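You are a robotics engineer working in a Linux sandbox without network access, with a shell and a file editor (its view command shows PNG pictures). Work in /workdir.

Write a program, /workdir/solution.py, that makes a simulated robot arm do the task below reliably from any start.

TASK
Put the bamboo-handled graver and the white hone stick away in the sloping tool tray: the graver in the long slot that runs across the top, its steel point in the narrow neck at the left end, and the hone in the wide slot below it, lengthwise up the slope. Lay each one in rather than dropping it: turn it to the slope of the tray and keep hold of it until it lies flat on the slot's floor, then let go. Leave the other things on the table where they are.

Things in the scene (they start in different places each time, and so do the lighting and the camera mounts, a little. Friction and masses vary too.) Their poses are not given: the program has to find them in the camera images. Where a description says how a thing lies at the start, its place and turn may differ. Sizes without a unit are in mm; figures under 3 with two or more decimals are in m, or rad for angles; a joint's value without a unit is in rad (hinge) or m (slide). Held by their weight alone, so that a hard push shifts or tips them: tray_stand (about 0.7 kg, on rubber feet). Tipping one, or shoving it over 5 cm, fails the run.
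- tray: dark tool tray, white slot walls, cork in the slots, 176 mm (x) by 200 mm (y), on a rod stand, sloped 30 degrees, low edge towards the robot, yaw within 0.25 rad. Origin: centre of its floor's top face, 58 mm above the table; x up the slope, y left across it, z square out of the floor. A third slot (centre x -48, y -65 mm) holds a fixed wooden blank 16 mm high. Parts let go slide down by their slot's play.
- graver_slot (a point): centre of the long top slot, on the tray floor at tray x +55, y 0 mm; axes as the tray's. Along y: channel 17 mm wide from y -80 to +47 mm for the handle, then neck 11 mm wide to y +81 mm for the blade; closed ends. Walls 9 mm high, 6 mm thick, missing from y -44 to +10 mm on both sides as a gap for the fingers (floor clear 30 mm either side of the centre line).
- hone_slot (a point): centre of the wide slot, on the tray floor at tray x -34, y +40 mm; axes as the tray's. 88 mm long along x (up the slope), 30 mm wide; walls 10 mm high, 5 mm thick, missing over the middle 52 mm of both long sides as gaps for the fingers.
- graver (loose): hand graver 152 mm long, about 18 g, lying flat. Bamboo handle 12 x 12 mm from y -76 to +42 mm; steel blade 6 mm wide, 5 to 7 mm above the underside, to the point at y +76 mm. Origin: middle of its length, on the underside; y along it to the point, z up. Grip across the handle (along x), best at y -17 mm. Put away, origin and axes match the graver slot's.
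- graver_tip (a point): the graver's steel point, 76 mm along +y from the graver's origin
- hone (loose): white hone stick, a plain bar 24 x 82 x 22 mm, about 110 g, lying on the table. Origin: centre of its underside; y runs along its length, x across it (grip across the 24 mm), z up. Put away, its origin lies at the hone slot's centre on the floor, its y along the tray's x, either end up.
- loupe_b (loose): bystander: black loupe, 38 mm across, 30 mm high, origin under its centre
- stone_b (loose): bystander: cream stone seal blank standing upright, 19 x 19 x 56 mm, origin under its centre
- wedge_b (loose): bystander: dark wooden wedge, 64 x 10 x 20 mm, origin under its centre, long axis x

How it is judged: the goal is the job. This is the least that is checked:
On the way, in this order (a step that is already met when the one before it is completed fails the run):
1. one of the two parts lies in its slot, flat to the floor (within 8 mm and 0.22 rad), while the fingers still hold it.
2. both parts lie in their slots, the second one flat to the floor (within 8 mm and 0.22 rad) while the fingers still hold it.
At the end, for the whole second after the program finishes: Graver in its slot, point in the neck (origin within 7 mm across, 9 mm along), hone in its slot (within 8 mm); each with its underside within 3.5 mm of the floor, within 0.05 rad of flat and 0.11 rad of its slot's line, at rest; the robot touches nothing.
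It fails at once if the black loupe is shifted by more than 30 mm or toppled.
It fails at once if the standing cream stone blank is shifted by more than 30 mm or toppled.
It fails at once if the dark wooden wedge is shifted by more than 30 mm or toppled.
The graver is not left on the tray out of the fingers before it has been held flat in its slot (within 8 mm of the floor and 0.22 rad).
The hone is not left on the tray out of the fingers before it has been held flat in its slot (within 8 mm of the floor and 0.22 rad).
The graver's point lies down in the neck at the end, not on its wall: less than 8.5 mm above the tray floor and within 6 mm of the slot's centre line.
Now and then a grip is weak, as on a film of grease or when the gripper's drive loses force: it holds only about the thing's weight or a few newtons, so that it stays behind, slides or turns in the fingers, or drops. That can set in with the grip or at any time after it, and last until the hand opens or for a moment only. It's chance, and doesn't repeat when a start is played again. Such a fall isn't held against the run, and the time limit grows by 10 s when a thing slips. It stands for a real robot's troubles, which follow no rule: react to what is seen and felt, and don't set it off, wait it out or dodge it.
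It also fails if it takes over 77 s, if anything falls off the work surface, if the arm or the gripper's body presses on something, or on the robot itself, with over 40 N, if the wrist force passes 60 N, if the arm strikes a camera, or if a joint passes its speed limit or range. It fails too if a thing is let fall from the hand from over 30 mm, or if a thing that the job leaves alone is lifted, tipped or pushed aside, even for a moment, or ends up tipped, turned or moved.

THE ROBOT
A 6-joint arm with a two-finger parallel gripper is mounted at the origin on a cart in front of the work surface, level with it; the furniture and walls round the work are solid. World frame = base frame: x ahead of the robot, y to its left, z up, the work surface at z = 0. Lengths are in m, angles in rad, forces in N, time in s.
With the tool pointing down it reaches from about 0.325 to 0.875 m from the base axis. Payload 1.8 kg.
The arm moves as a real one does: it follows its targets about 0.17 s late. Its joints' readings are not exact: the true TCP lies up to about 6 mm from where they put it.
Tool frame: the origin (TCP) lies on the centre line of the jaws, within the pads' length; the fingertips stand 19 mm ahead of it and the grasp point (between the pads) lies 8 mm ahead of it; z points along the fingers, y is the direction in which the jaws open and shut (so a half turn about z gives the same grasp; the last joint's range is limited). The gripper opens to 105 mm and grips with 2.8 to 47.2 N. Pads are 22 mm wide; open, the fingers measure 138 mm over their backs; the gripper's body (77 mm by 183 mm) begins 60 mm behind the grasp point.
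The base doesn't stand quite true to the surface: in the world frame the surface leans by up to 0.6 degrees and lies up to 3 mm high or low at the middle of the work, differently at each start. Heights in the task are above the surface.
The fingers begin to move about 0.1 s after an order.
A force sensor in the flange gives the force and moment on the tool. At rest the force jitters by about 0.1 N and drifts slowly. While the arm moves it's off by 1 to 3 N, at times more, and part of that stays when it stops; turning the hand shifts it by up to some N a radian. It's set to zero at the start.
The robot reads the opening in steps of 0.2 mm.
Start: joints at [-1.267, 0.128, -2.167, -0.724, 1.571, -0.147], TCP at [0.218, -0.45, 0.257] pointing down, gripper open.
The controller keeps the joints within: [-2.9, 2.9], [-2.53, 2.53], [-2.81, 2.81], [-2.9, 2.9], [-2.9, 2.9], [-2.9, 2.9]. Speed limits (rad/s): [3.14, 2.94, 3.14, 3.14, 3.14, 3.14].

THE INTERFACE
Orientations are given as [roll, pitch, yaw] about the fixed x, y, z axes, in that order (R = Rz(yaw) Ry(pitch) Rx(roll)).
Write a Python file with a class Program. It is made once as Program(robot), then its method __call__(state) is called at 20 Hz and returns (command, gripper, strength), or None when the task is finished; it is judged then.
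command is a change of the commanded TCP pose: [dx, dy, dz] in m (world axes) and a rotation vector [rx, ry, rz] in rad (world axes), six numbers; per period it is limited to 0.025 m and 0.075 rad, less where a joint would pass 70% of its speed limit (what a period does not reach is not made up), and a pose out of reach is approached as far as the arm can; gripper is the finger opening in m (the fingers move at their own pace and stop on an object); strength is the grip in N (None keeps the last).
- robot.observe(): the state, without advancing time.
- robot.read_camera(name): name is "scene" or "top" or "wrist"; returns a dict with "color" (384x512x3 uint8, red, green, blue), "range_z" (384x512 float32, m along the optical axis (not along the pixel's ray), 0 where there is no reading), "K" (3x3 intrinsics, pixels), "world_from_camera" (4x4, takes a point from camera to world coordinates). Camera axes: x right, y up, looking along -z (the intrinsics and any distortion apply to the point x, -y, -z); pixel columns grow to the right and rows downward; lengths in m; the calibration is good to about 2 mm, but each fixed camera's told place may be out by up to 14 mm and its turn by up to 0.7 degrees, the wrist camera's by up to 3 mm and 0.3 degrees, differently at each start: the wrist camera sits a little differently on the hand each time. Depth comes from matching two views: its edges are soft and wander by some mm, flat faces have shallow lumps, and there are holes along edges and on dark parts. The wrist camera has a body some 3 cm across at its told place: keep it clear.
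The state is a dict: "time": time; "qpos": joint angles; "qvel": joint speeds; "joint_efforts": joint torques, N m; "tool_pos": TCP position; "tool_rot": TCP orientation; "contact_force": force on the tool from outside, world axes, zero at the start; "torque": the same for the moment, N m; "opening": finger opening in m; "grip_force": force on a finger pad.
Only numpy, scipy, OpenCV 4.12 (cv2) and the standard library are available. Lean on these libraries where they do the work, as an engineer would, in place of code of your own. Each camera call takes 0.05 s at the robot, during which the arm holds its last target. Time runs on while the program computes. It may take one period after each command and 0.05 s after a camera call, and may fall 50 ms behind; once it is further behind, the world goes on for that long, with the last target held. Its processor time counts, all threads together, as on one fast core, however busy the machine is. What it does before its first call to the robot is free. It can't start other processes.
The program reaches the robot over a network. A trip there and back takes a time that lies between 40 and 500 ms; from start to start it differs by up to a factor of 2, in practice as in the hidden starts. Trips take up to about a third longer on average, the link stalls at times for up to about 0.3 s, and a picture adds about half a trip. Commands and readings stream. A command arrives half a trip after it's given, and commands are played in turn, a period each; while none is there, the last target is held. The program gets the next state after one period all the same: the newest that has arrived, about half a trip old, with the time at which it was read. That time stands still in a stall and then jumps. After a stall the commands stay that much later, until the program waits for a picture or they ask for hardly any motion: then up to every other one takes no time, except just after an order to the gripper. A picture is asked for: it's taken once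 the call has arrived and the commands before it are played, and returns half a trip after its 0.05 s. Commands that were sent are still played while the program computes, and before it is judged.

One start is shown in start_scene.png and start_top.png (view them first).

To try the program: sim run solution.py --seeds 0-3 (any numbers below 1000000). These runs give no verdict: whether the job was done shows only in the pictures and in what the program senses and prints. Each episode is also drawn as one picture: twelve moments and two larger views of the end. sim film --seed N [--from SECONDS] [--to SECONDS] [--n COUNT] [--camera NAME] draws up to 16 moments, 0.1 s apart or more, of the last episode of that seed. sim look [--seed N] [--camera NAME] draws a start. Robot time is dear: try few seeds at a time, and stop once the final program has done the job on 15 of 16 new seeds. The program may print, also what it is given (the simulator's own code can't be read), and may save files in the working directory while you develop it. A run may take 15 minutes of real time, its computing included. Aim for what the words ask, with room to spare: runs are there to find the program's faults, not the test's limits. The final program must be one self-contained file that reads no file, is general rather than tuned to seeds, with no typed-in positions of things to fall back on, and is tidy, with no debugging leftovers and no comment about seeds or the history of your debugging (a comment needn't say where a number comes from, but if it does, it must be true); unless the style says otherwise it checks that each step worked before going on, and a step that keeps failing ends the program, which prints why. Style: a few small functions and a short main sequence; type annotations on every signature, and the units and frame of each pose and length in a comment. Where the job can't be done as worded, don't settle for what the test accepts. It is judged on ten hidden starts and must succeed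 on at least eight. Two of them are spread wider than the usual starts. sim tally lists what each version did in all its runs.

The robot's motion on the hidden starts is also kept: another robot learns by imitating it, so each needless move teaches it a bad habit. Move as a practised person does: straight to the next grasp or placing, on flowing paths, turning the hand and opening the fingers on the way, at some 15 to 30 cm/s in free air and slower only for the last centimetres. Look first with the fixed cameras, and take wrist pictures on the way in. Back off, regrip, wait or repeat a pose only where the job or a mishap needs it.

```bash
cd /workdir; ls -la; sim --help; nproc; python3 -c "import sys; print(sys.version)"
```

View /workdir/start_scene.png

View /workdir/start_top.png

```text
total 612
drwxr-xr-x  3 agent agent   4096 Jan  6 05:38 .
drwxr-xr-x 23 root  root    4096 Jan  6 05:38 ..
drwxr-xr-x  2 agent agent   4096 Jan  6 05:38 pics
-rw-r--r--  1 agent agent 310347 Jan  1  1970 start_scene.png
-rw-r--r--  1 agent agent 301743 Jan  1  1970 start_top.png
usage: sim [-h] {run,look,film,tally} ...

positional arguments:
  {run,look,film,tally}

options:
  -h, --help            show this help message and exit
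4
3.13.15 (main, Aug  5 2026, 12:25:43) [GCC 15.3.0]
```

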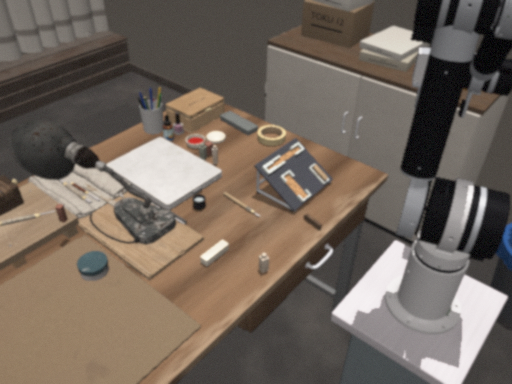

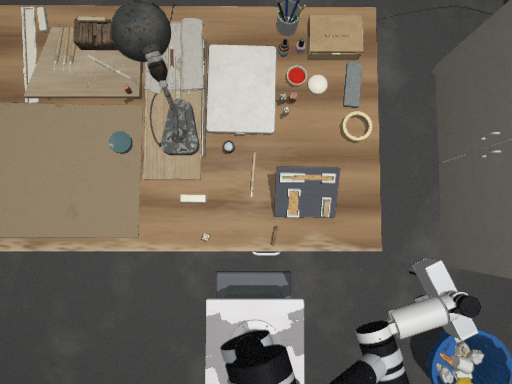

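```bash
cd /workdir; for c in run look film tally; do sim $c --help; done; ls pics; python3 -c "import matplotlib" ; python3 -c "import scipy,numpy,cv2;print(scipy.__version__,numpy.__version__,cv2.__version__)"; for s in 1 2 3 4 5 6; do sim look --seed $s --camera top; done
```

```text
usage: sim run [-h] [--seeds SEEDS] [--film] program

positional arguments:
  program

options:
  -h, --help     show this help message and exit
  --seeds SEEDS
  --film
usage: sim look [-h] [--seed SEED] [--camera CAMERA]

options:
  -h, --help       show this help message and exit
  --seed SEED
  --camera CAMERA
usage: sim film [-h] [--seed SEED] [--from START] [--to STOP] [--n N]
                [--camera CAMERA]

options:
  -h, --help       show this help message and exit
  --seed SEED
  --from START
  --to STOP
  --n N
  --camera CAMERA
usage: sim tally [-h] [program]

positional arguments:
  program

options:
  -h, --help  show this help message and exit
1.16.1 2.3.5 4.12.0
picture: /workdir/pics/look_1.png
picture: /workdir/pics/look_2.png
picture: /workdir/pics/look_3.png
picture: /workdir/pics/look_4.png
picture: /workdir/pics/look_5.png
picture: /workdir/pics/look_6.png
Traceback (most recent call last):
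  File "<string>", line 1, in <module>
    import matplotlib
ModuleNotFoundError: No module named 'matplotlib'
```

```bash
cd /workdir; python3 -c "
import cv2,numpy as np
im=[cv2.imread(f'pics/look_{i}.png') for i in range(1,7)]
print(im[0].shape)
im=[cv2.resize(i,(640,480)) for i in im]
cv2.imwrite('m.png',np.vstack([np.hstack(im[:3]),np.hstack(im[3:])]))"
```

View /workdir/m.png

```text
(384, 512, 3)
```

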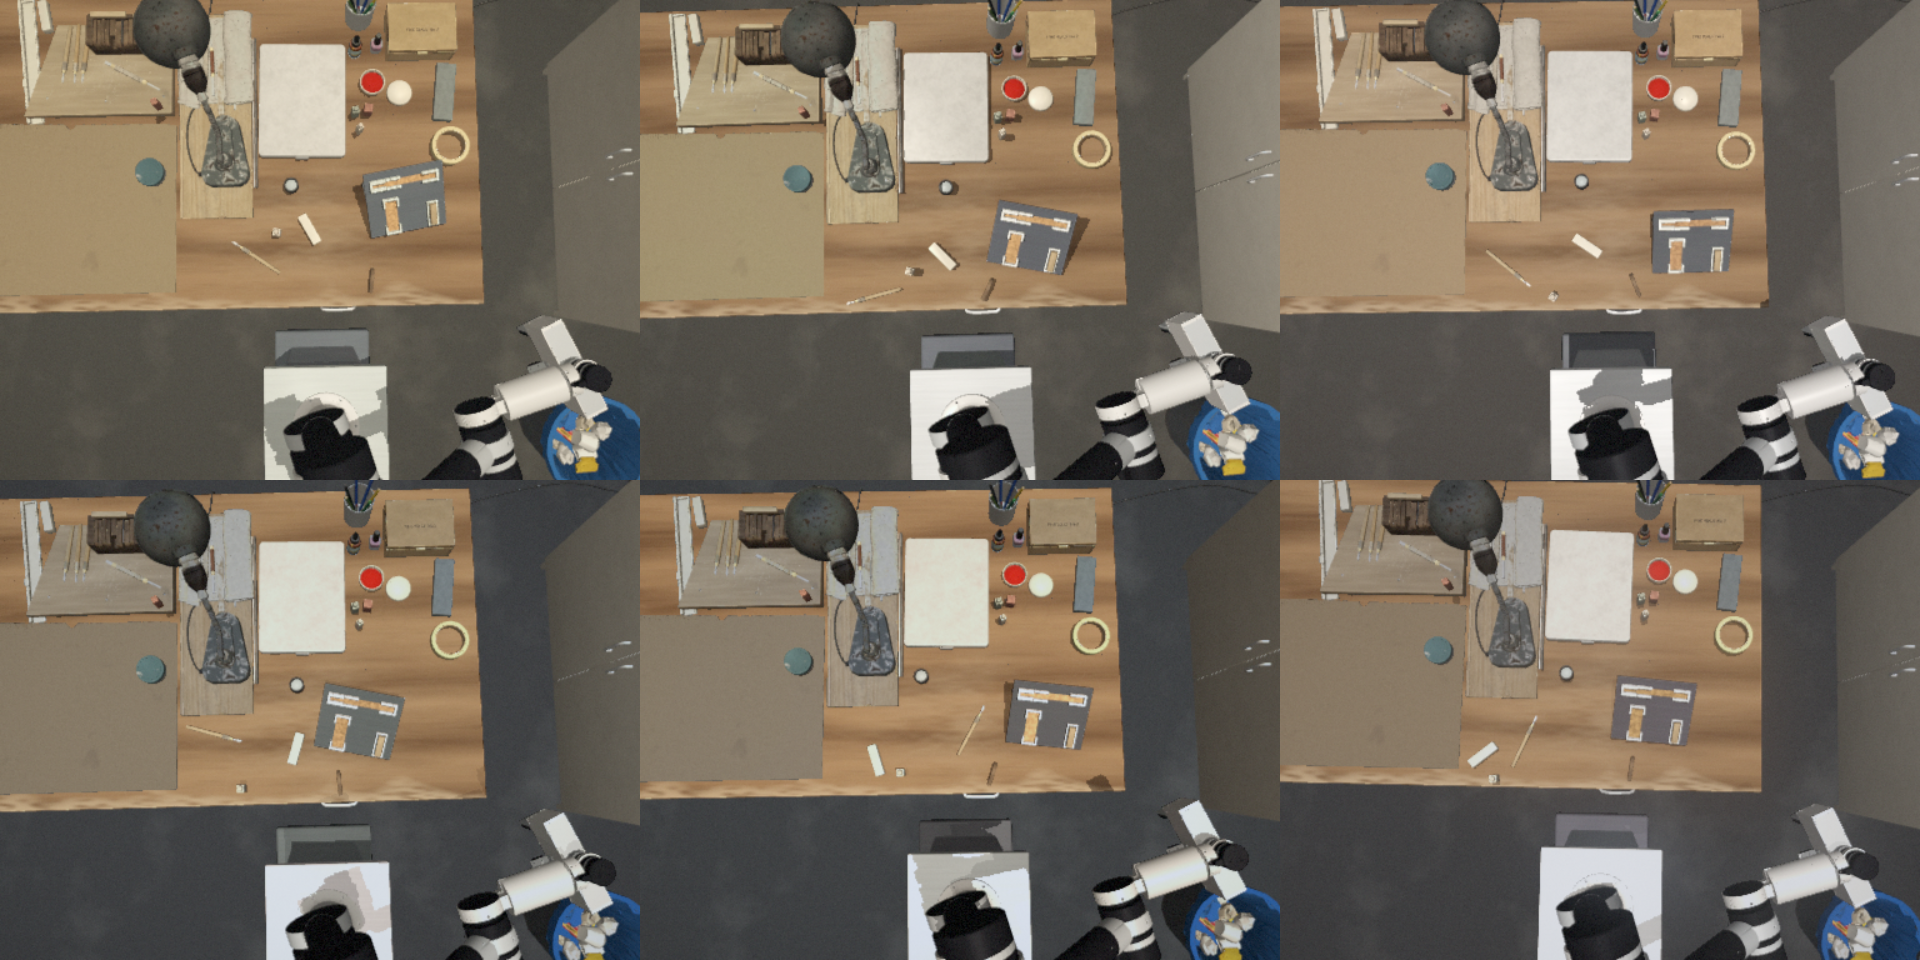

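```bash
cd /workdir; mkdir -p data; cat > probe.py <<'E'
import numpy as np, pickle, time, os
from scipy.spatial.transform import Rotation as R
class Program:
    def __init__(s, robot):
        s.r=robot; s.g=s.run(); s.log=[]; s.pics=[]
    def snap(s,n):
        a=s.r.observe(); c=s.r.read_camera(n); b=s.r.observe()
        s.pics.append((n,c,a,b)); print(n,a['time'],b['time'])
    def go(s,p,rot,T,g=0.06):
        p0,r0=s.p.copy(),s.R; rv=(rot*r0.inv()).as_rotvec(); n=int(T*20)
        for i in range(1,n+1):
            u=i/n; u=u*u*(3-2*u)
            pn=p0+(np.array(p)-p0)*u; rn=R.from_rotvec(rv*u)*r0
            c=np.r_[pn-s.p,(rn*s.R.inv()).as_rotvec()]; s.p,s.R=pn,rn
            yield c,g,None
    def hold(s,n,g=0.06):
        for i in range(n): yield np.zeros(6),g,None
    def run(s):
        st=s.st; print(st)
        s.p=np.array(st['tool_pos']); s.R=R.from_euler('xyz',st['tool_rot'])
        for n in ('top','scene','wrist'): s.snap(n)
        down=lambda y:R.from_euler('xyz',[np.pi,0,y])
        y0=st['tool_rot'][2]
        yield from s.go([0.45,-0.17,0.27],down(y0+1.0),2.5)
        yield from s.hold(12); s.snap('wrist'); s.snap('scene')
        yield from s.go([0.45,0.1,0.20],down(y0+1.3),2.)
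        s.snap('wrist')
        yield from s.hold(12); s.snap('wrist');s.snap('top')
        yield from s.hold(20,0.0); s.snap('wrist')
        k=len(os.listdir('data'))
        pickle.dump((s.log,s.pics),open(f'data/p{k}.pkl','wb'))
    def __call__(s,st):
        s.st=st
        c=next(s.g,None)
        s.log.append((st,s.p.copy(),s.R.as_rotvec()))
        return c
E
time sim run probe.py --seeds 1; ls data pics
```

```text
seed 1: ran (9.99 s)
  peaks (forces smoothed over 0.04 s; joint_speed as a share of its limit): {'wrist_N': 0.65, 'joint_speed': 0.15}
  printed:
    {'time': 0.0, 'qpos': array([-1.26670145,  0.12880739, -2.16789512, -0.72375356,  1.57080313,
           -0.1466908 ]), 'qvel': array([-0.0008633 ,  0.00059996, -0.00330224, -0.0002459 ,  0.00392535,
            0.00335755]), 'joint_efforts': array([  0.17565797, -25.22223322,  12.79187374,  -3.33549847,
             0.04863277,   0.04598394]), 'tool_pos': array([ 0.21769406, -0.44953644,  0.25658365]), 'tool_rot': array([-3.14127128e+00,  2.12850827e-03, -1.12001032e+00]), 'contact_force': array([0., 0., 0.]), 'torque': array([0.01130193, 0.00753419, 0.00425869]), 'grip_force': 0.0, 'opening': 0.105324}
    top 0.0 0.15
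    scene 0.15 0.35
    wrist 0.35 0.5667
    wrist 3.6583 3.9167
    scene 3.9167 4.1667
    wrist 6.1667 6.3917
    wrist 6.9917 7.2083
    top 7.2083 7.4083
    wrist 8.4167 8.6333
seed 1 drawn, picture: /workdir/pics/film_1_1.png
1 run
data:
p0.pkl

pics:
film_1_1.png
look_1.png
look_2.png
look_3.png
look_4.png
look_5.png
look_6.png

real	0m8.907s
user	0m0.028s
sys	0m0.000s
```

```bash
cd /workdir; cat > v.py <<'E'
import pickle,numpy as np,cv2
from scipy.spatial.transform import Rotation as R
np.set_printoptions(precision=4,suppress=True,linewidth=160)
log,pics=pickle.load(open('data/p0.pkl','rb'))
rows=[]
for n,c,a,b in pics:
    print(n,c.keys(),c['K'].ravel()); print(c['world_from_camera'])
    if n=='wrist':
        T=np.eye(4);T[:3,:3]=R.from_euler('xyz',b['tool_rot']).as_matrix();T[:3,3]=b['tool_pos']
        print('tool_from_cam',np.linalg.inv(T)@c['world_from_camera'], b['qpos'])
    z=c['range_z'];m=z>0
    lo,hi=np.percentile(z[m],[2,90])
    d=cv2.applyColorMap(np.uint8(np.clip((z-lo)/(hi-lo),0,1)*255),cv2.COLORMAP_TURBO);d[~m]=0
    rows.append(np.hstack([c['color'][...,::-1],d]))
cv2.imwrite('m.png',np.vstack([np.hstack([rows[0],rows[1]]),np.hstack([rows[3],rows[4]]),np.hstack([rows[6],rows[8]])]))
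for st,p,r in log[::3]: print(round(st['time'],3),st['tool_pos'],p,st['contact_force'],st['opening'],st['grip_force'])
E
python3 v.py
```

View /workdir/m.png

View /workdir/pics/film_1_1.png

```text
top dict_keys(['color', 'range_z', 'K', 'world_from_camera']) [423.6274   0.     255.6441   0.     423.6274 188.7048   0.       0.       1.    ]
[[-0.019   0.9987 -0.0481  0.4124]
 [-0.9998 -0.0189  0.0018  0.0263]
 [ 0.0009  0.0482  0.9988  1.3827]
 [ 0.      0.      0.      1.    ]]
scene dict_keys(['color', 'range_z', 'K', 'world_from_camera']) [479.3036   0.     255.8164   0.     479.3036 197.3474   0.       0.       1.    ]
[[-0.7775  0.4047 -0.4813 -0.1023]
 [-0.6288 -0.5011  0.5945  0.8146]
 [-0.0006  0.7649  0.6441  0.9111]
 [ 0.      0.      0.      1.    ]]
wrist dict_keys(['color', 'range_z', 'K', 'world_from_camera']) [365.1714   0.     255.5846   0.     365.1714 187.1703   0.       0.       1.    ]
[[-0.9005  0.4199  0.1135  0.2692]
 [-0.4349 -0.8696 -0.2339 -0.5018]
 [ 0.0005 -0.26    0.9656  0.3927]
 [ 0.      0.      0.      1.    ]]
tool_from_cam [[-0.0008  0.9662  0.2579  0.0692]
 [ 1.      0.001  -0.0006 -0.0237]
 [-0.0008  0.2579 -0.9662 -0.1363]
 [ 0.      0.      0.      1.    ]] [-1.2667  0.1288 -2.1679 -0.7237  1.5708 -0.1467]
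wrist dict_keys(['color', 'range_z', 'K', 'world_from_camera']) [365.1714   0.     255.5846   0.     365.1714 187.1703   0.       0.       1.    ]
[[-0.1208  0.9596  0.2542  0.5213]
 [-0.9927 -0.1172 -0.0293 -0.1554]
 [ 0.0016 -0.2559  0.9667  0.4073]
 [ 0.      0.      0.      1.    ]]
tool_from_cam [[-0.0009  0.9662  0.2579  0.0691]
 [ 1.      0.0011 -0.0005 -0.0236]
 [-0.0008  0.2579 -0.9662 -0.1363]
 [ 0.      0.      0.      1.    ]] [-0.5149  0.0564 -2.1961 -0.6839  1.5708 -0.3948]
scene dict_keys(['color', 'range_z', 'K', 'world_from_camera']) [479.3036   0.     255.8164   0.     479.3036 197.3474   0.       0.       1.    ]
[[-0.7775  0.4047 -0.4813 -0.1023]
 [-0.6288 -0.5011  0.5945  0.8146]
 [-0.0006  0.7649  0.6441  0.9111]
 [ 0.      0.      0.      1.    ]]
wrist dict_keys(['color', 'range_z', 'K', 'world_from_camera']) [365.1714   0.     255.5846   0.     365.1714 187.1703   0.       0.       1.    ]
[[ 0.173   0.9519  0.2529  0.5128]
 [-0.9849  0.1672  0.0446  0.1292]
 [ 0.0002 -0.2568  0.9665  0.3387]
 [ 0.      0.      0.      1.    ]]
tool_from_cam [[-0.005   0.9667  0.2558  0.0687]
 [ 1.      0.0052  0.0002 -0.0195]
 [-0.0011  0.2558 -0.9667 -0.1385]
 [ 0.      0.      0.      1.    ]] [ 0.0547  0.1801 -2.3698 -0.978   1.5716 -0.1243]
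wrist dict_keys(['color', 'range_z', 'K', 'world_from_camera']) [365.1714   0.     255.5846   0.     365.1714 187.1703   0.       0.       1.    ]
[[ 0.1781  0.951   0.2527  0.5135]
 [-0.984   0.1721  0.0459  0.1351]
 [ 0.0002 -0.2568  0.9665  0.3368]
 [ 0.      0.      0.      1.    ]]
tool_from_cam [[-0.0009  0.9661  0.258   0.0691]
 [ 1.      0.001  -0.0005 -0.0236]
 [-0.0008  0.258  -0.9661 -0.1363]
 [ 0.      0.      0.      1.    ]] [ 0.0583  0.1838 -2.3664 -0.9805  1.5715 -0.1217]
top dict_keys(['color', 'range_z', 'K', 'world_from_camera']) [423.6274   0.     255.6441   0.     423.6274 188.7048   0.       0.       1.    ]
[[-0.019   0.9987 -0.0481  0.4124]
 [-0.9998 -0.0189  0.0018  0.0263]
 [ 0.0009  0.0482  0.9988  1.3827]
 [ 0.      0.      0.      1.    ]]
wrist dict_keys(['color', 'range_z', 'K', 'world_from_camera']) [365.1714   0.     255.5846   0.     365.1714 187.1703   0.       0.       1.    ]
[[ 0.1782  0.9511  0.2522  0.5137]
 [-0.984   0.172   0.0467  0.1351]
 [ 0.001  -0.2565  0.9665  0.337 ]
 [ 0.      0.      0.      1.    ]]
tool_from_cam [[-0.0009  0.9662  0.2579  0.0692]
 [ 1.      0.001  -0.0005 -0.0236]
 [-0.0008  0.2579 -0.9662 -0.1363]
 [ 0.      0.      0.      1.    ]] [ 0.0583  0.1838 -2.366  -0.9805  1.5708 -0.1217]
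0.0 [ 0.2177 -0.4495  0.2566] [ 0.218  -0.4492  0.2566] [0. 0. 0.] 0.105324 0.0
0.717 [ 0.2177 -0.4495  0.2566] [ 0.2219 -0.4445  0.2568] [-0.0737 -0.0675  0.1403] 0.105324 0.0
0.867 [ 0.2177 -0.4495  0.2566] [ 0.2301 -0.4346  0.2573] [ 0.125  -0.1026 -0.036 ] 0.096279 0.0
1.008 [ 0.2199 -0.4481  0.2586] [ 0.2419 -0.4205  0.258 ] [-0.5552 -0.6396  0.4892] 0.070551 0.0
1.175 [ 0.2285 -0.4373  0.2587] [ 0.2566 -0.4027  0.2588] [-0.7887  0.2095 -0.709 ] 0.0603 0.0
1.325 [ 0.2402 -0.4231  0.2589] [ 0.2738 -0.382   0.2598] [0.2996 0.5472 0.3861] 0.060099 0.0
1.467 [ 0.2539 -0.4068  0.2597] [ 0.2928 -0.3591  0.2609] [ 0.9061  1.0929 -0.6734] 0.060099 0.0
1.617 [ 0.27   -0.3879  0.2611] [ 0.313  -0.3348  0.2621] [ 0.4115  2.344  -0.583 ] 0.060099 0.0
1.775 [ 0.287  -0.3681  0.2625] [ 0.3338 -0.3098  0.2633] [ 0.1663  1.3557 -0.1274] 0.060099 0.0
1.925 [ 0.3064 -0.3458  0.2643] [ 0.3547 -0.2847  0.2645] [1.8078 1.2625 0.4102] 0.060099 0.0
2.075 [ 0.3271 -0.3214  0.266 ] [ 0.3749 -0.2604  0.2657] [ 2.1061  2.0319 -0.1633] 0.060099 0.0
2.225 [ 0.3478 -0.2963  0.2672] [ 0.3939 -0.2376  0.2668] [3.4225 3.129  0.1574] 0.060099 0.0
2.367 [ 0.3662 -0.272   0.2669] [ 0.4111 -0.2169  0.2678] [2.5193 2.9017 0.245 ] 0.060099 0.0
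2.517 [ 0.3833 -0.2463  0.2664] [ 0.4258 -0.1991  0.2686] [1.5496 3.3722 0.6839] 0.060099 0.0
2.675 [ 0.4022 -0.2236  0.27  ] [ 0.4376 -0.1849  0.2693] [2.5848 3.5131 0.8666] 0.060099 0.0
2.817 [ 0.4169 -0.2056  0.2707] [ 0.4458 -0.1751  0.2698] [1.5249 3.5135 0.8985] 0.060099 0.0
2.975 [ 0.431  -0.1893  0.2714] [ 0.4497 -0.1703  0.27  ] [ 1.1381  4.3819 -0.2521] 0.060099 0.0
3.125 [ 0.4417 -0.1788  0.2711] [ 0.45 -0.17  0.27] [2.175  4.2729 0.4279] 0.060099 0.0
3.267 [ 0.4476 -0.1727  0.2706] [ 0.45 -0.17  0.27] [ 2.222   4.7797 -0.3371] 0.060099 0.0
3.425 [ 0.4496 -0.1708  0.2708] [ 0.45 -0.17  0.27] [2.0744 4.9677 0.1067] 0.060099 0.0
3.575 [ 0.4499 -0.1707  0.271 ] [ 0.45 -0.17  0.27] [2.2662 4.4795 0.0351] 0.060099 0.0
4.217 [ 0.4502 -0.1705  0.2709] [ 0.45   -0.168   0.2695] [1.7967 4.5777 0.0608] 0.060099 0.0
4.367 [ 0.4502 -0.1704  0.2709] [ 0.45   -0.1584  0.267 ] [1.9235 4.5564 0.107 ] 0.060099 0.0
4.517 [ 0.4508 -0.1687  0.2709] [ 0.45   -0.1419  0.2627] [2.305  4.3378 0.0213] 0.060099 0.0
4.667 [ 0.4519 -0.1609  0.2689] [ 0.45  -0.12   0.257] [ 2.4694  3.8155 -0.0019] 0.060099 0.0
4.792 [ 0.451  -0.1479  0.263 ] [ 0.45   -0.0939  0.2503] [1.8737 4.2093 0.1983] 0.060099 0.0
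4.967 [ 0.4506 -0.1235  0.2574] [ 0.45   -0.0651  0.2428] [1.7658 3.6076 0.178 ] 0.060099 0.0
5.108 [ 0.4507 -0.0997  0.2522] [ 0.45  -0.035  0.235] [2.2927 4.7319 0.1473] 0.060099 0.0
5.25 [ 0.4508 -0.0733  0.2472] [ 0.45   -0.0049  0.2272] [ 1.7872  5.3945 -1.3015] 0.060099 0.0
5.417 [ 0.4511 -0.0404  0.2414] [0.45   0.0239 0.2197] [ 2.0717  4.8988 -0.7361] 0.060099 0.0
5.567 [ 0.451  -0.0114  0.2337] [0.45  0.05  0.213] [3.4942 5.9068 0.9127] 0.060099 0.0
5.717 [0.451  0.0172 0.2262] [0.45   0.0719 0.2073] [ 1.256   5.6747 -0.819 ] 0.060099 0.0
5.858 [0.4509 0.0424 0.2195] [0.45   0.0884 0.203 ] [2.0566 5.5414 0.0575] 0.060099 0.0
6.017 [0.4507 0.0667 0.2131] [0.45   0.098  0.2005] [ 1.9471  6.6568 -0.1825] 0.060099 0.0
6.167 [0.45   0.0844 0.2071] [0.45 0.1  0.2 ] [1.8431 5.7153 0.0693] 0.060099 0.0
6.533 [0.4485 0.0993 0.1998] [0.45 0.1  0.2 ] [ 1.7928  6.1287 -0.124 ] 0.060099 0.0
6.675 [0.4485 0.0993 0.1999] [0.45 0.1  0.2 ] [ 2.1     5.8828 -0.1372] 0.060099 0.0
6.817 [0.4485 0.0994 0.1999] [0.45 0.1  0.2 ] [ 1.9833  6.054  -0.0586] 0.060099 0.0
6.992 [0.4498 0.0996 0.2008] [0.45 0.1  0.2 ] [ 2.0095  6.2384 -0.0572] 0.060099 0.0
7.567 [0.4501 0.0995 0.2006] [0.45 0.1  0.2 ] [1.4842 6.0527 0.0465] 0.060099 0.0
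7.717 [0.4501 0.0995 0.2006] [0.45 0.1  0.2 ] [1.8147 6.0221 0.3458] 0.049647000000000004 0.0
7.867 [0.4501 0.0995 0.2006] [0.45 0.1  0.2 ] [1.7693 5.9956 0.3344] 0.02211 0.0
8.008 [0.4501 0.0995 0.2006] [0.45 0.1  0.2 ] [1.7107 6.0511 0.1092] 0.00201 0.0
8.167 [0.4501 0.0995 0.2006] [0.45 0.1  0.2 ] [1.7614 6.0881 0.0723] 0.000402 0.0
8.3 [0.4501 0.0995 0.2006] [0.45 0.1  0.2 ] [1.8312 5.893  0.2079] 0.000402 0.0
```

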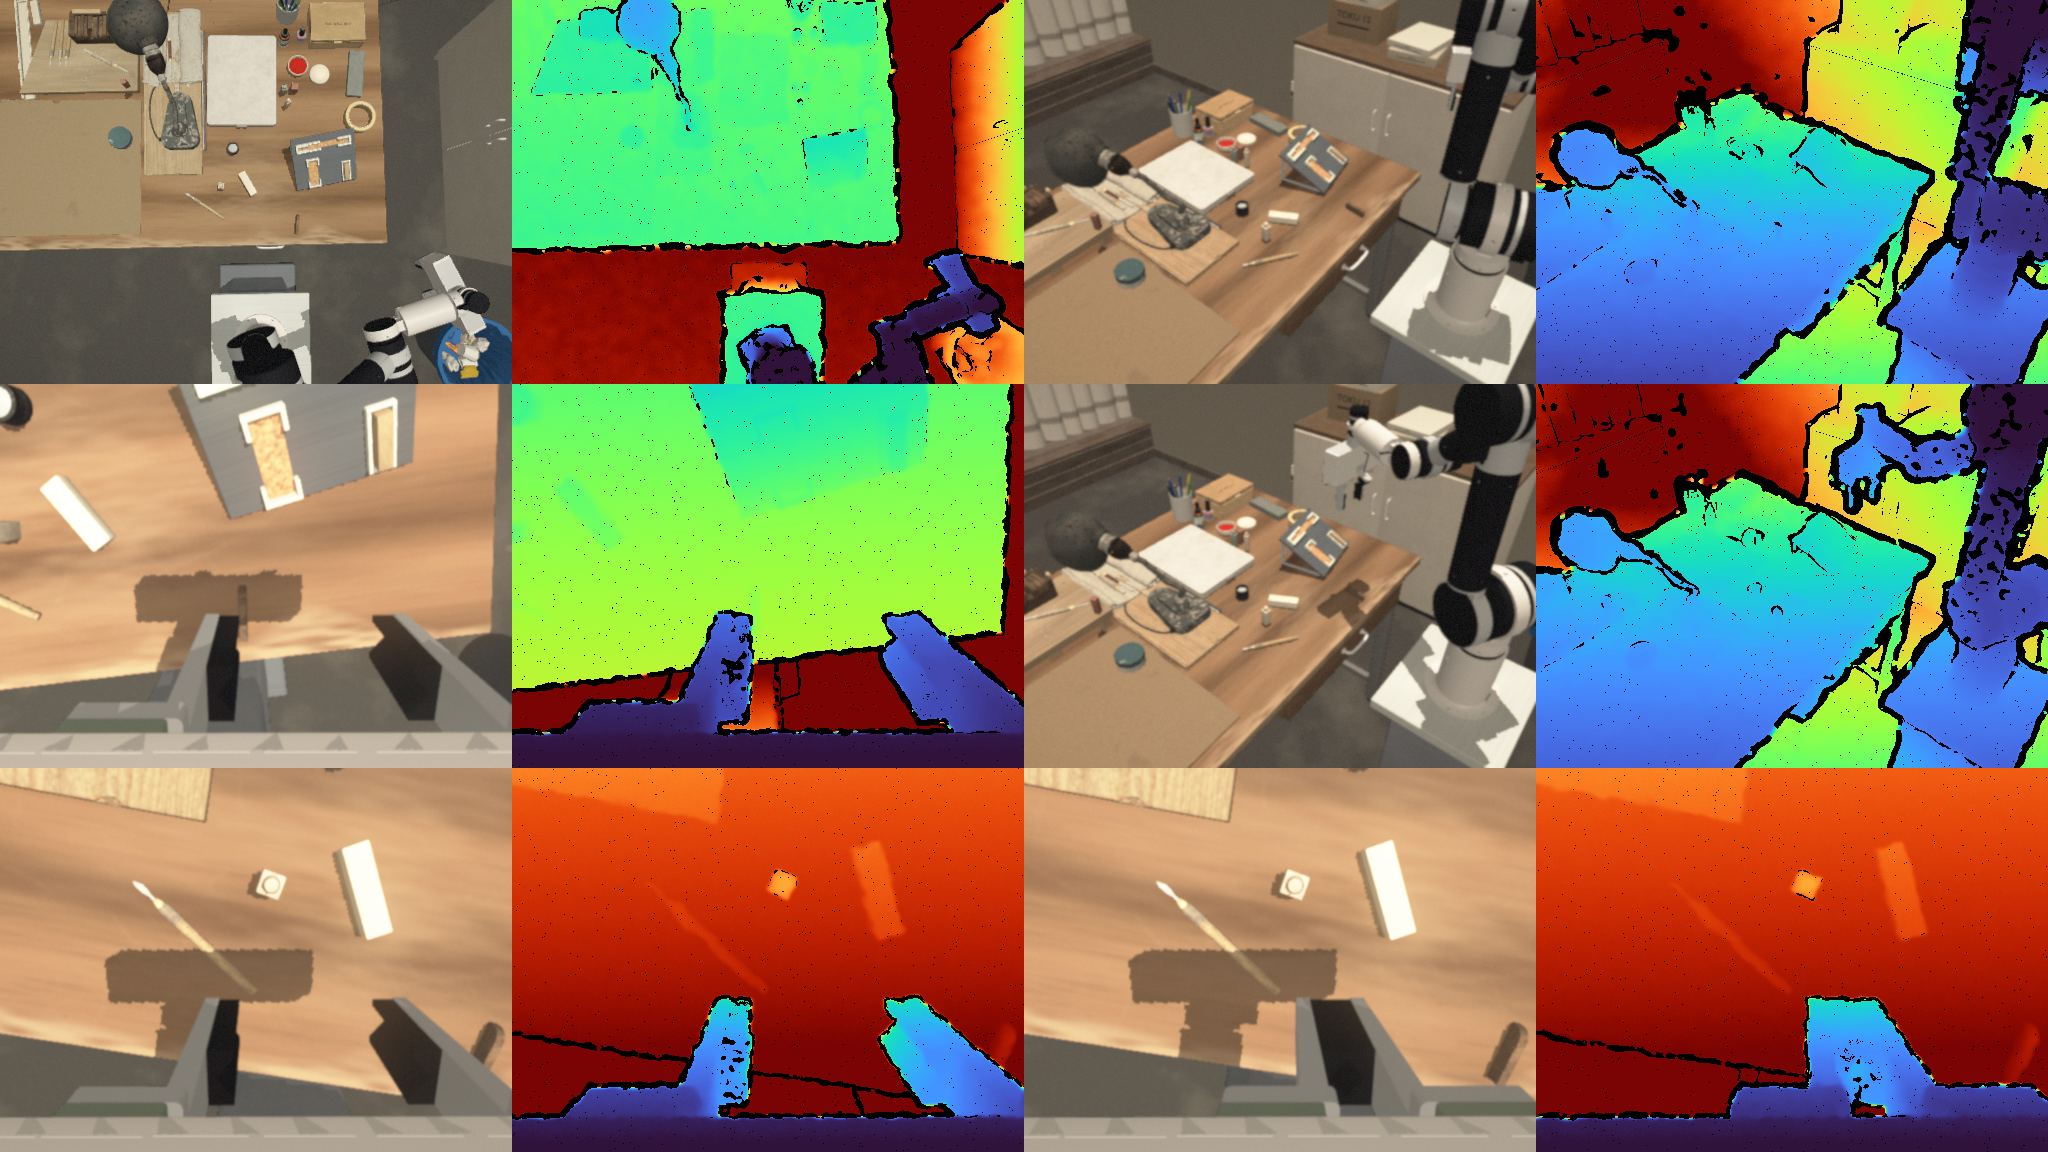

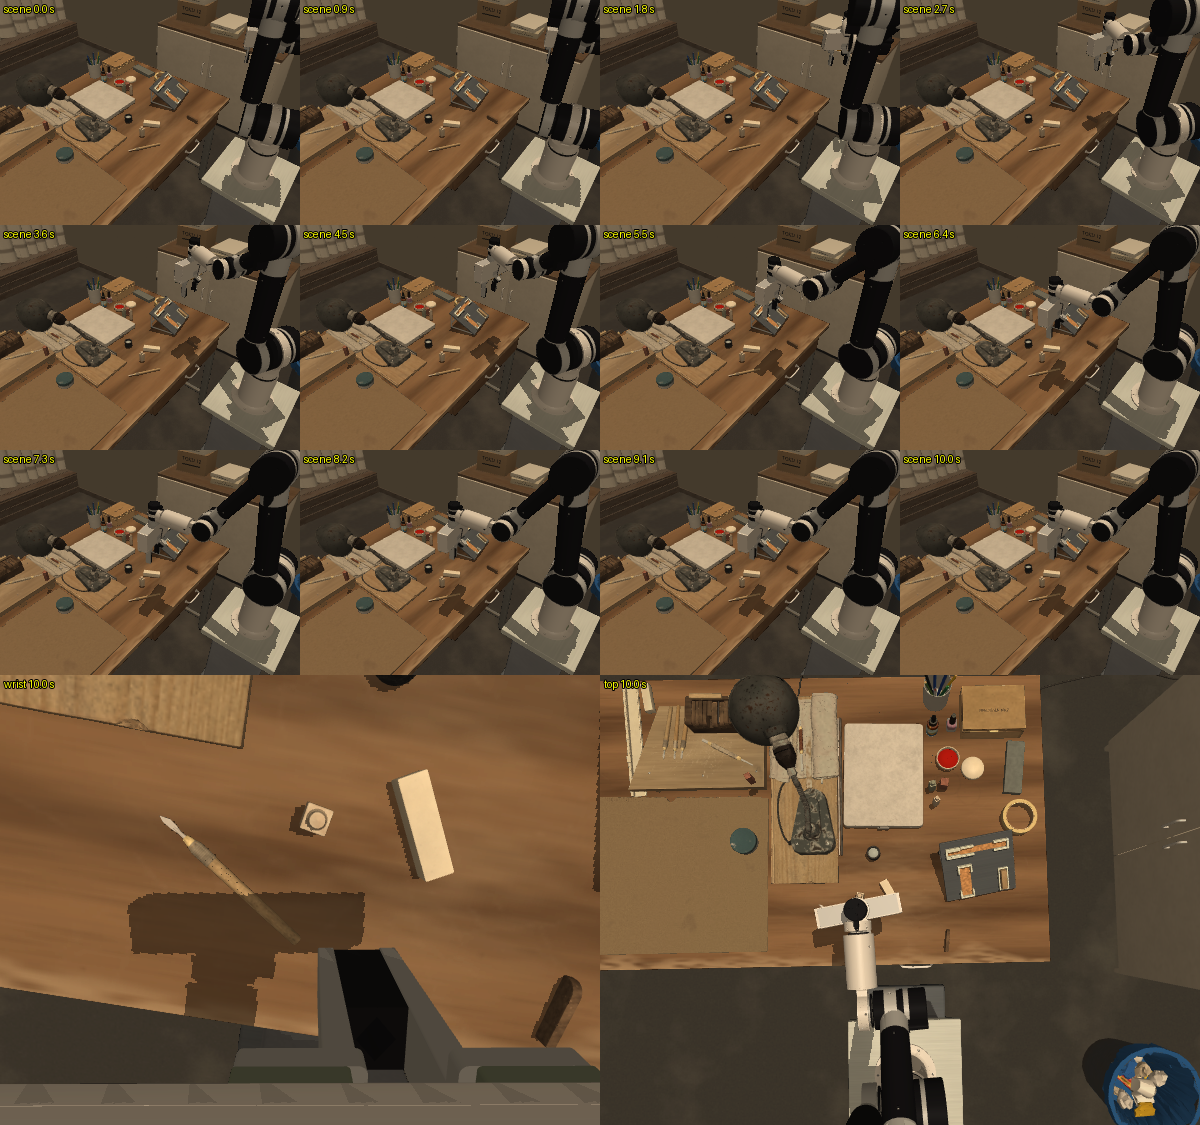

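```bash
cd /workdir; cat > probe2.py <<'E'
import numpy as np, pickle, os
class Program:
    def __init__(s, robot): s.r=robot
    def __call__(s,st):
        pics={n:s.r.read_camera(n) for n in ('top','scene','wrist')}
        k=len([f for f in os.listdir('data') if f[0]=='s'])
        pickle.dump((st,pics),open(f'data/s{k}_{os.getpid()}.pkl','wb')); print(k,os.getpid(),s.r.observe()['time'])
        return None
E
sim run probe2.py --seeds 0-11 | grep -v peaks | paste - - - - ; ls data; for s in $(seq 12 35); do sim look --seed $s --camera top >/dev/null; done
python3 -c "
import cv2,numpy as np
im=[cv2.resize(cv2.imread(f'pics/look_{i}.png')[100:270,120:400],None,fx=1.7,fy=1.7,interpolation=cv2.INTER_CUBIC) for i in range(12,36)]
cv2.imwrite('m.png',np.vstack([np.hstack(im[i:i+4]) for i in range(0,24,4)]))"
```

View /workdir/m.png

```text
seed 0: ran (1.95 s)	  printed:	    3 1034 0.5917	seed 1: ran (1.92 s)
  printed:	    0 1037 0.5667	seed 2: ran (1.97 s)	  printed:
    1 1036 0.6167	seed 3: ran (1.88 s)	  printed:	    2 1035 0.5333
seed 4: ran (1.79 s)	  printed:	    4 1061 0.4583	seed 5: ran (1.97 s)
  printed:	    6 1069 0.6333	seed 6: ran (1.74 s)	  printed:
    5 1072 0.4083	seed 7: ran (1.92 s)	  printed:	    7 1075 0.575
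seed 8: ran (1.82 s)	  printed:	    8 1093 0.475	seed 9: ran (1.74 s)
  printed:	    10 1101 0.4167	seed 10: ran (1.82 s)	  printed:
    9 1104 0.4833	seed 11: ran (1.72 s)	  printed:	    11 1112 0.3917
12 run			
p0.pkl
s0_1037.pkl
s10_1101.pkl
s11_1112.pkl
s1_1036.pkl
s2_1035.pkl
s3_1034.pkl
s4_1061.pkl
s5_1072.pkl
s6_1069.pkl
s7_1075.pkl
s8_1093.pkl
s9_1104.pkl
[ WARN:0@0.107] global loadsave.cpp:275 findDecoder imread_('pics/look_31.png'): can't open/read file: check file path/integrity
Traceback (most recent call last):
  File "<string>", line 3, in <module>
    im=[cv2.resize(cv2.imread(f'pics/look_{i}.png')[100:270,120:400],None,fx=1.7,fy=1.7,interpolation=cv2.INTER_CUBIC) for i in range(12,36)]
                   ~~~~~~~~~~~~~~~~~~~~~~~~~~~~~~~~^^^^^^^^^^^^^^^^^
TypeError: 'NoneType' object is not subscriptable
```

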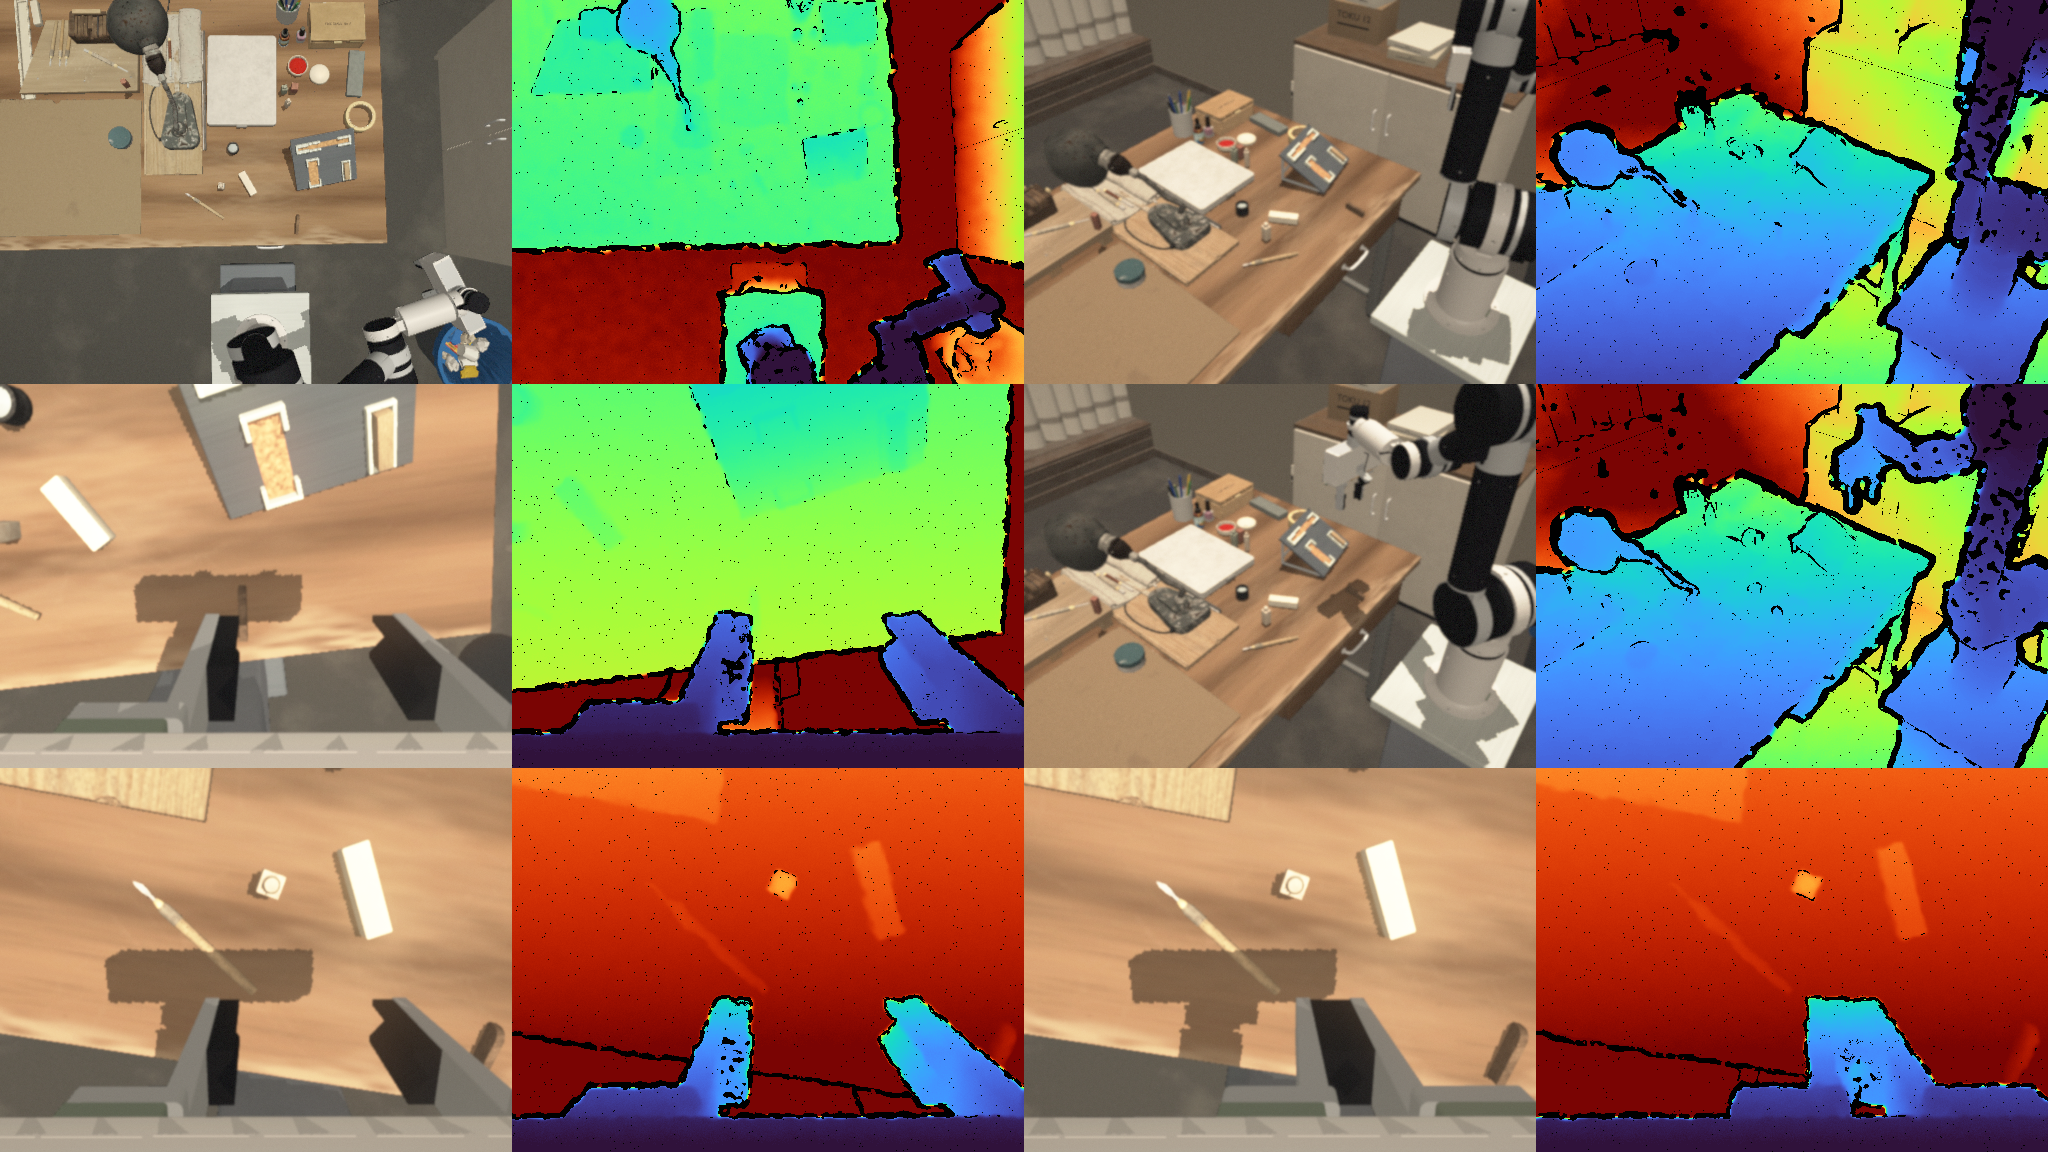

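```bash
cd /workdir; ls pics; sim look --seed 31 --camera top; cd data; mv s3_1034.pkl a0.pkl; mv s0_1037.pkl a1.pkl; mv s1_1036.pkl a2.pkl; mv s2_1035.pkl a3.pkl; mv s4_1061.pkl a4.pkl; mv s6_1069.pkl a5.pkl; mv s5_1072.pkl a6.pkl; mv s7_1075.pkl a7.pkl; mv s8_1093.pkl a8.pkl; mv s10_1101.pkl a9.pkl; mv s9_1104.pkl a10.pkl; mv s11_1112.pkl a11.pkl; cd ..
python3 -c "
import cv2,numpy as np,os
im=[cv2.resize(cv2.imread(f'pics/look_{i}.png')[100:270,120:400],None,fx=1.7,fy=1.7,interpolation=cv2.INTER_CUBIC) for i in range(12,36) if os.path.exists(f'pics/look_{i}.png')]
im+=[im[0]*0]*(-len(im)%4)
cv2.imwrite('m.png',np.vstack([np.hstack(im[i:i+4]) for i in range(0,len(im),4)]))"
```

View /workdir/m.png

```text
film_1_1.png
look_1.png
look_10.png
look_11.png
look_12.png
look_13.png
look_14.png
look_15.png
look_16.png
look_17.png
look_18.png
look_19.png
look_2.png
look_20.png
look_21.png
look_22.png
look_23.png
look_24.png
look_25.png
look_26.png
look_27.png
look_28.png
look_29.png
look_3.png
look_30.png
look_4.png
look_5.png
look_6.png
look_7.png
look_8.png
look_9.png
picture: /workdir/pics/look_31.png
```

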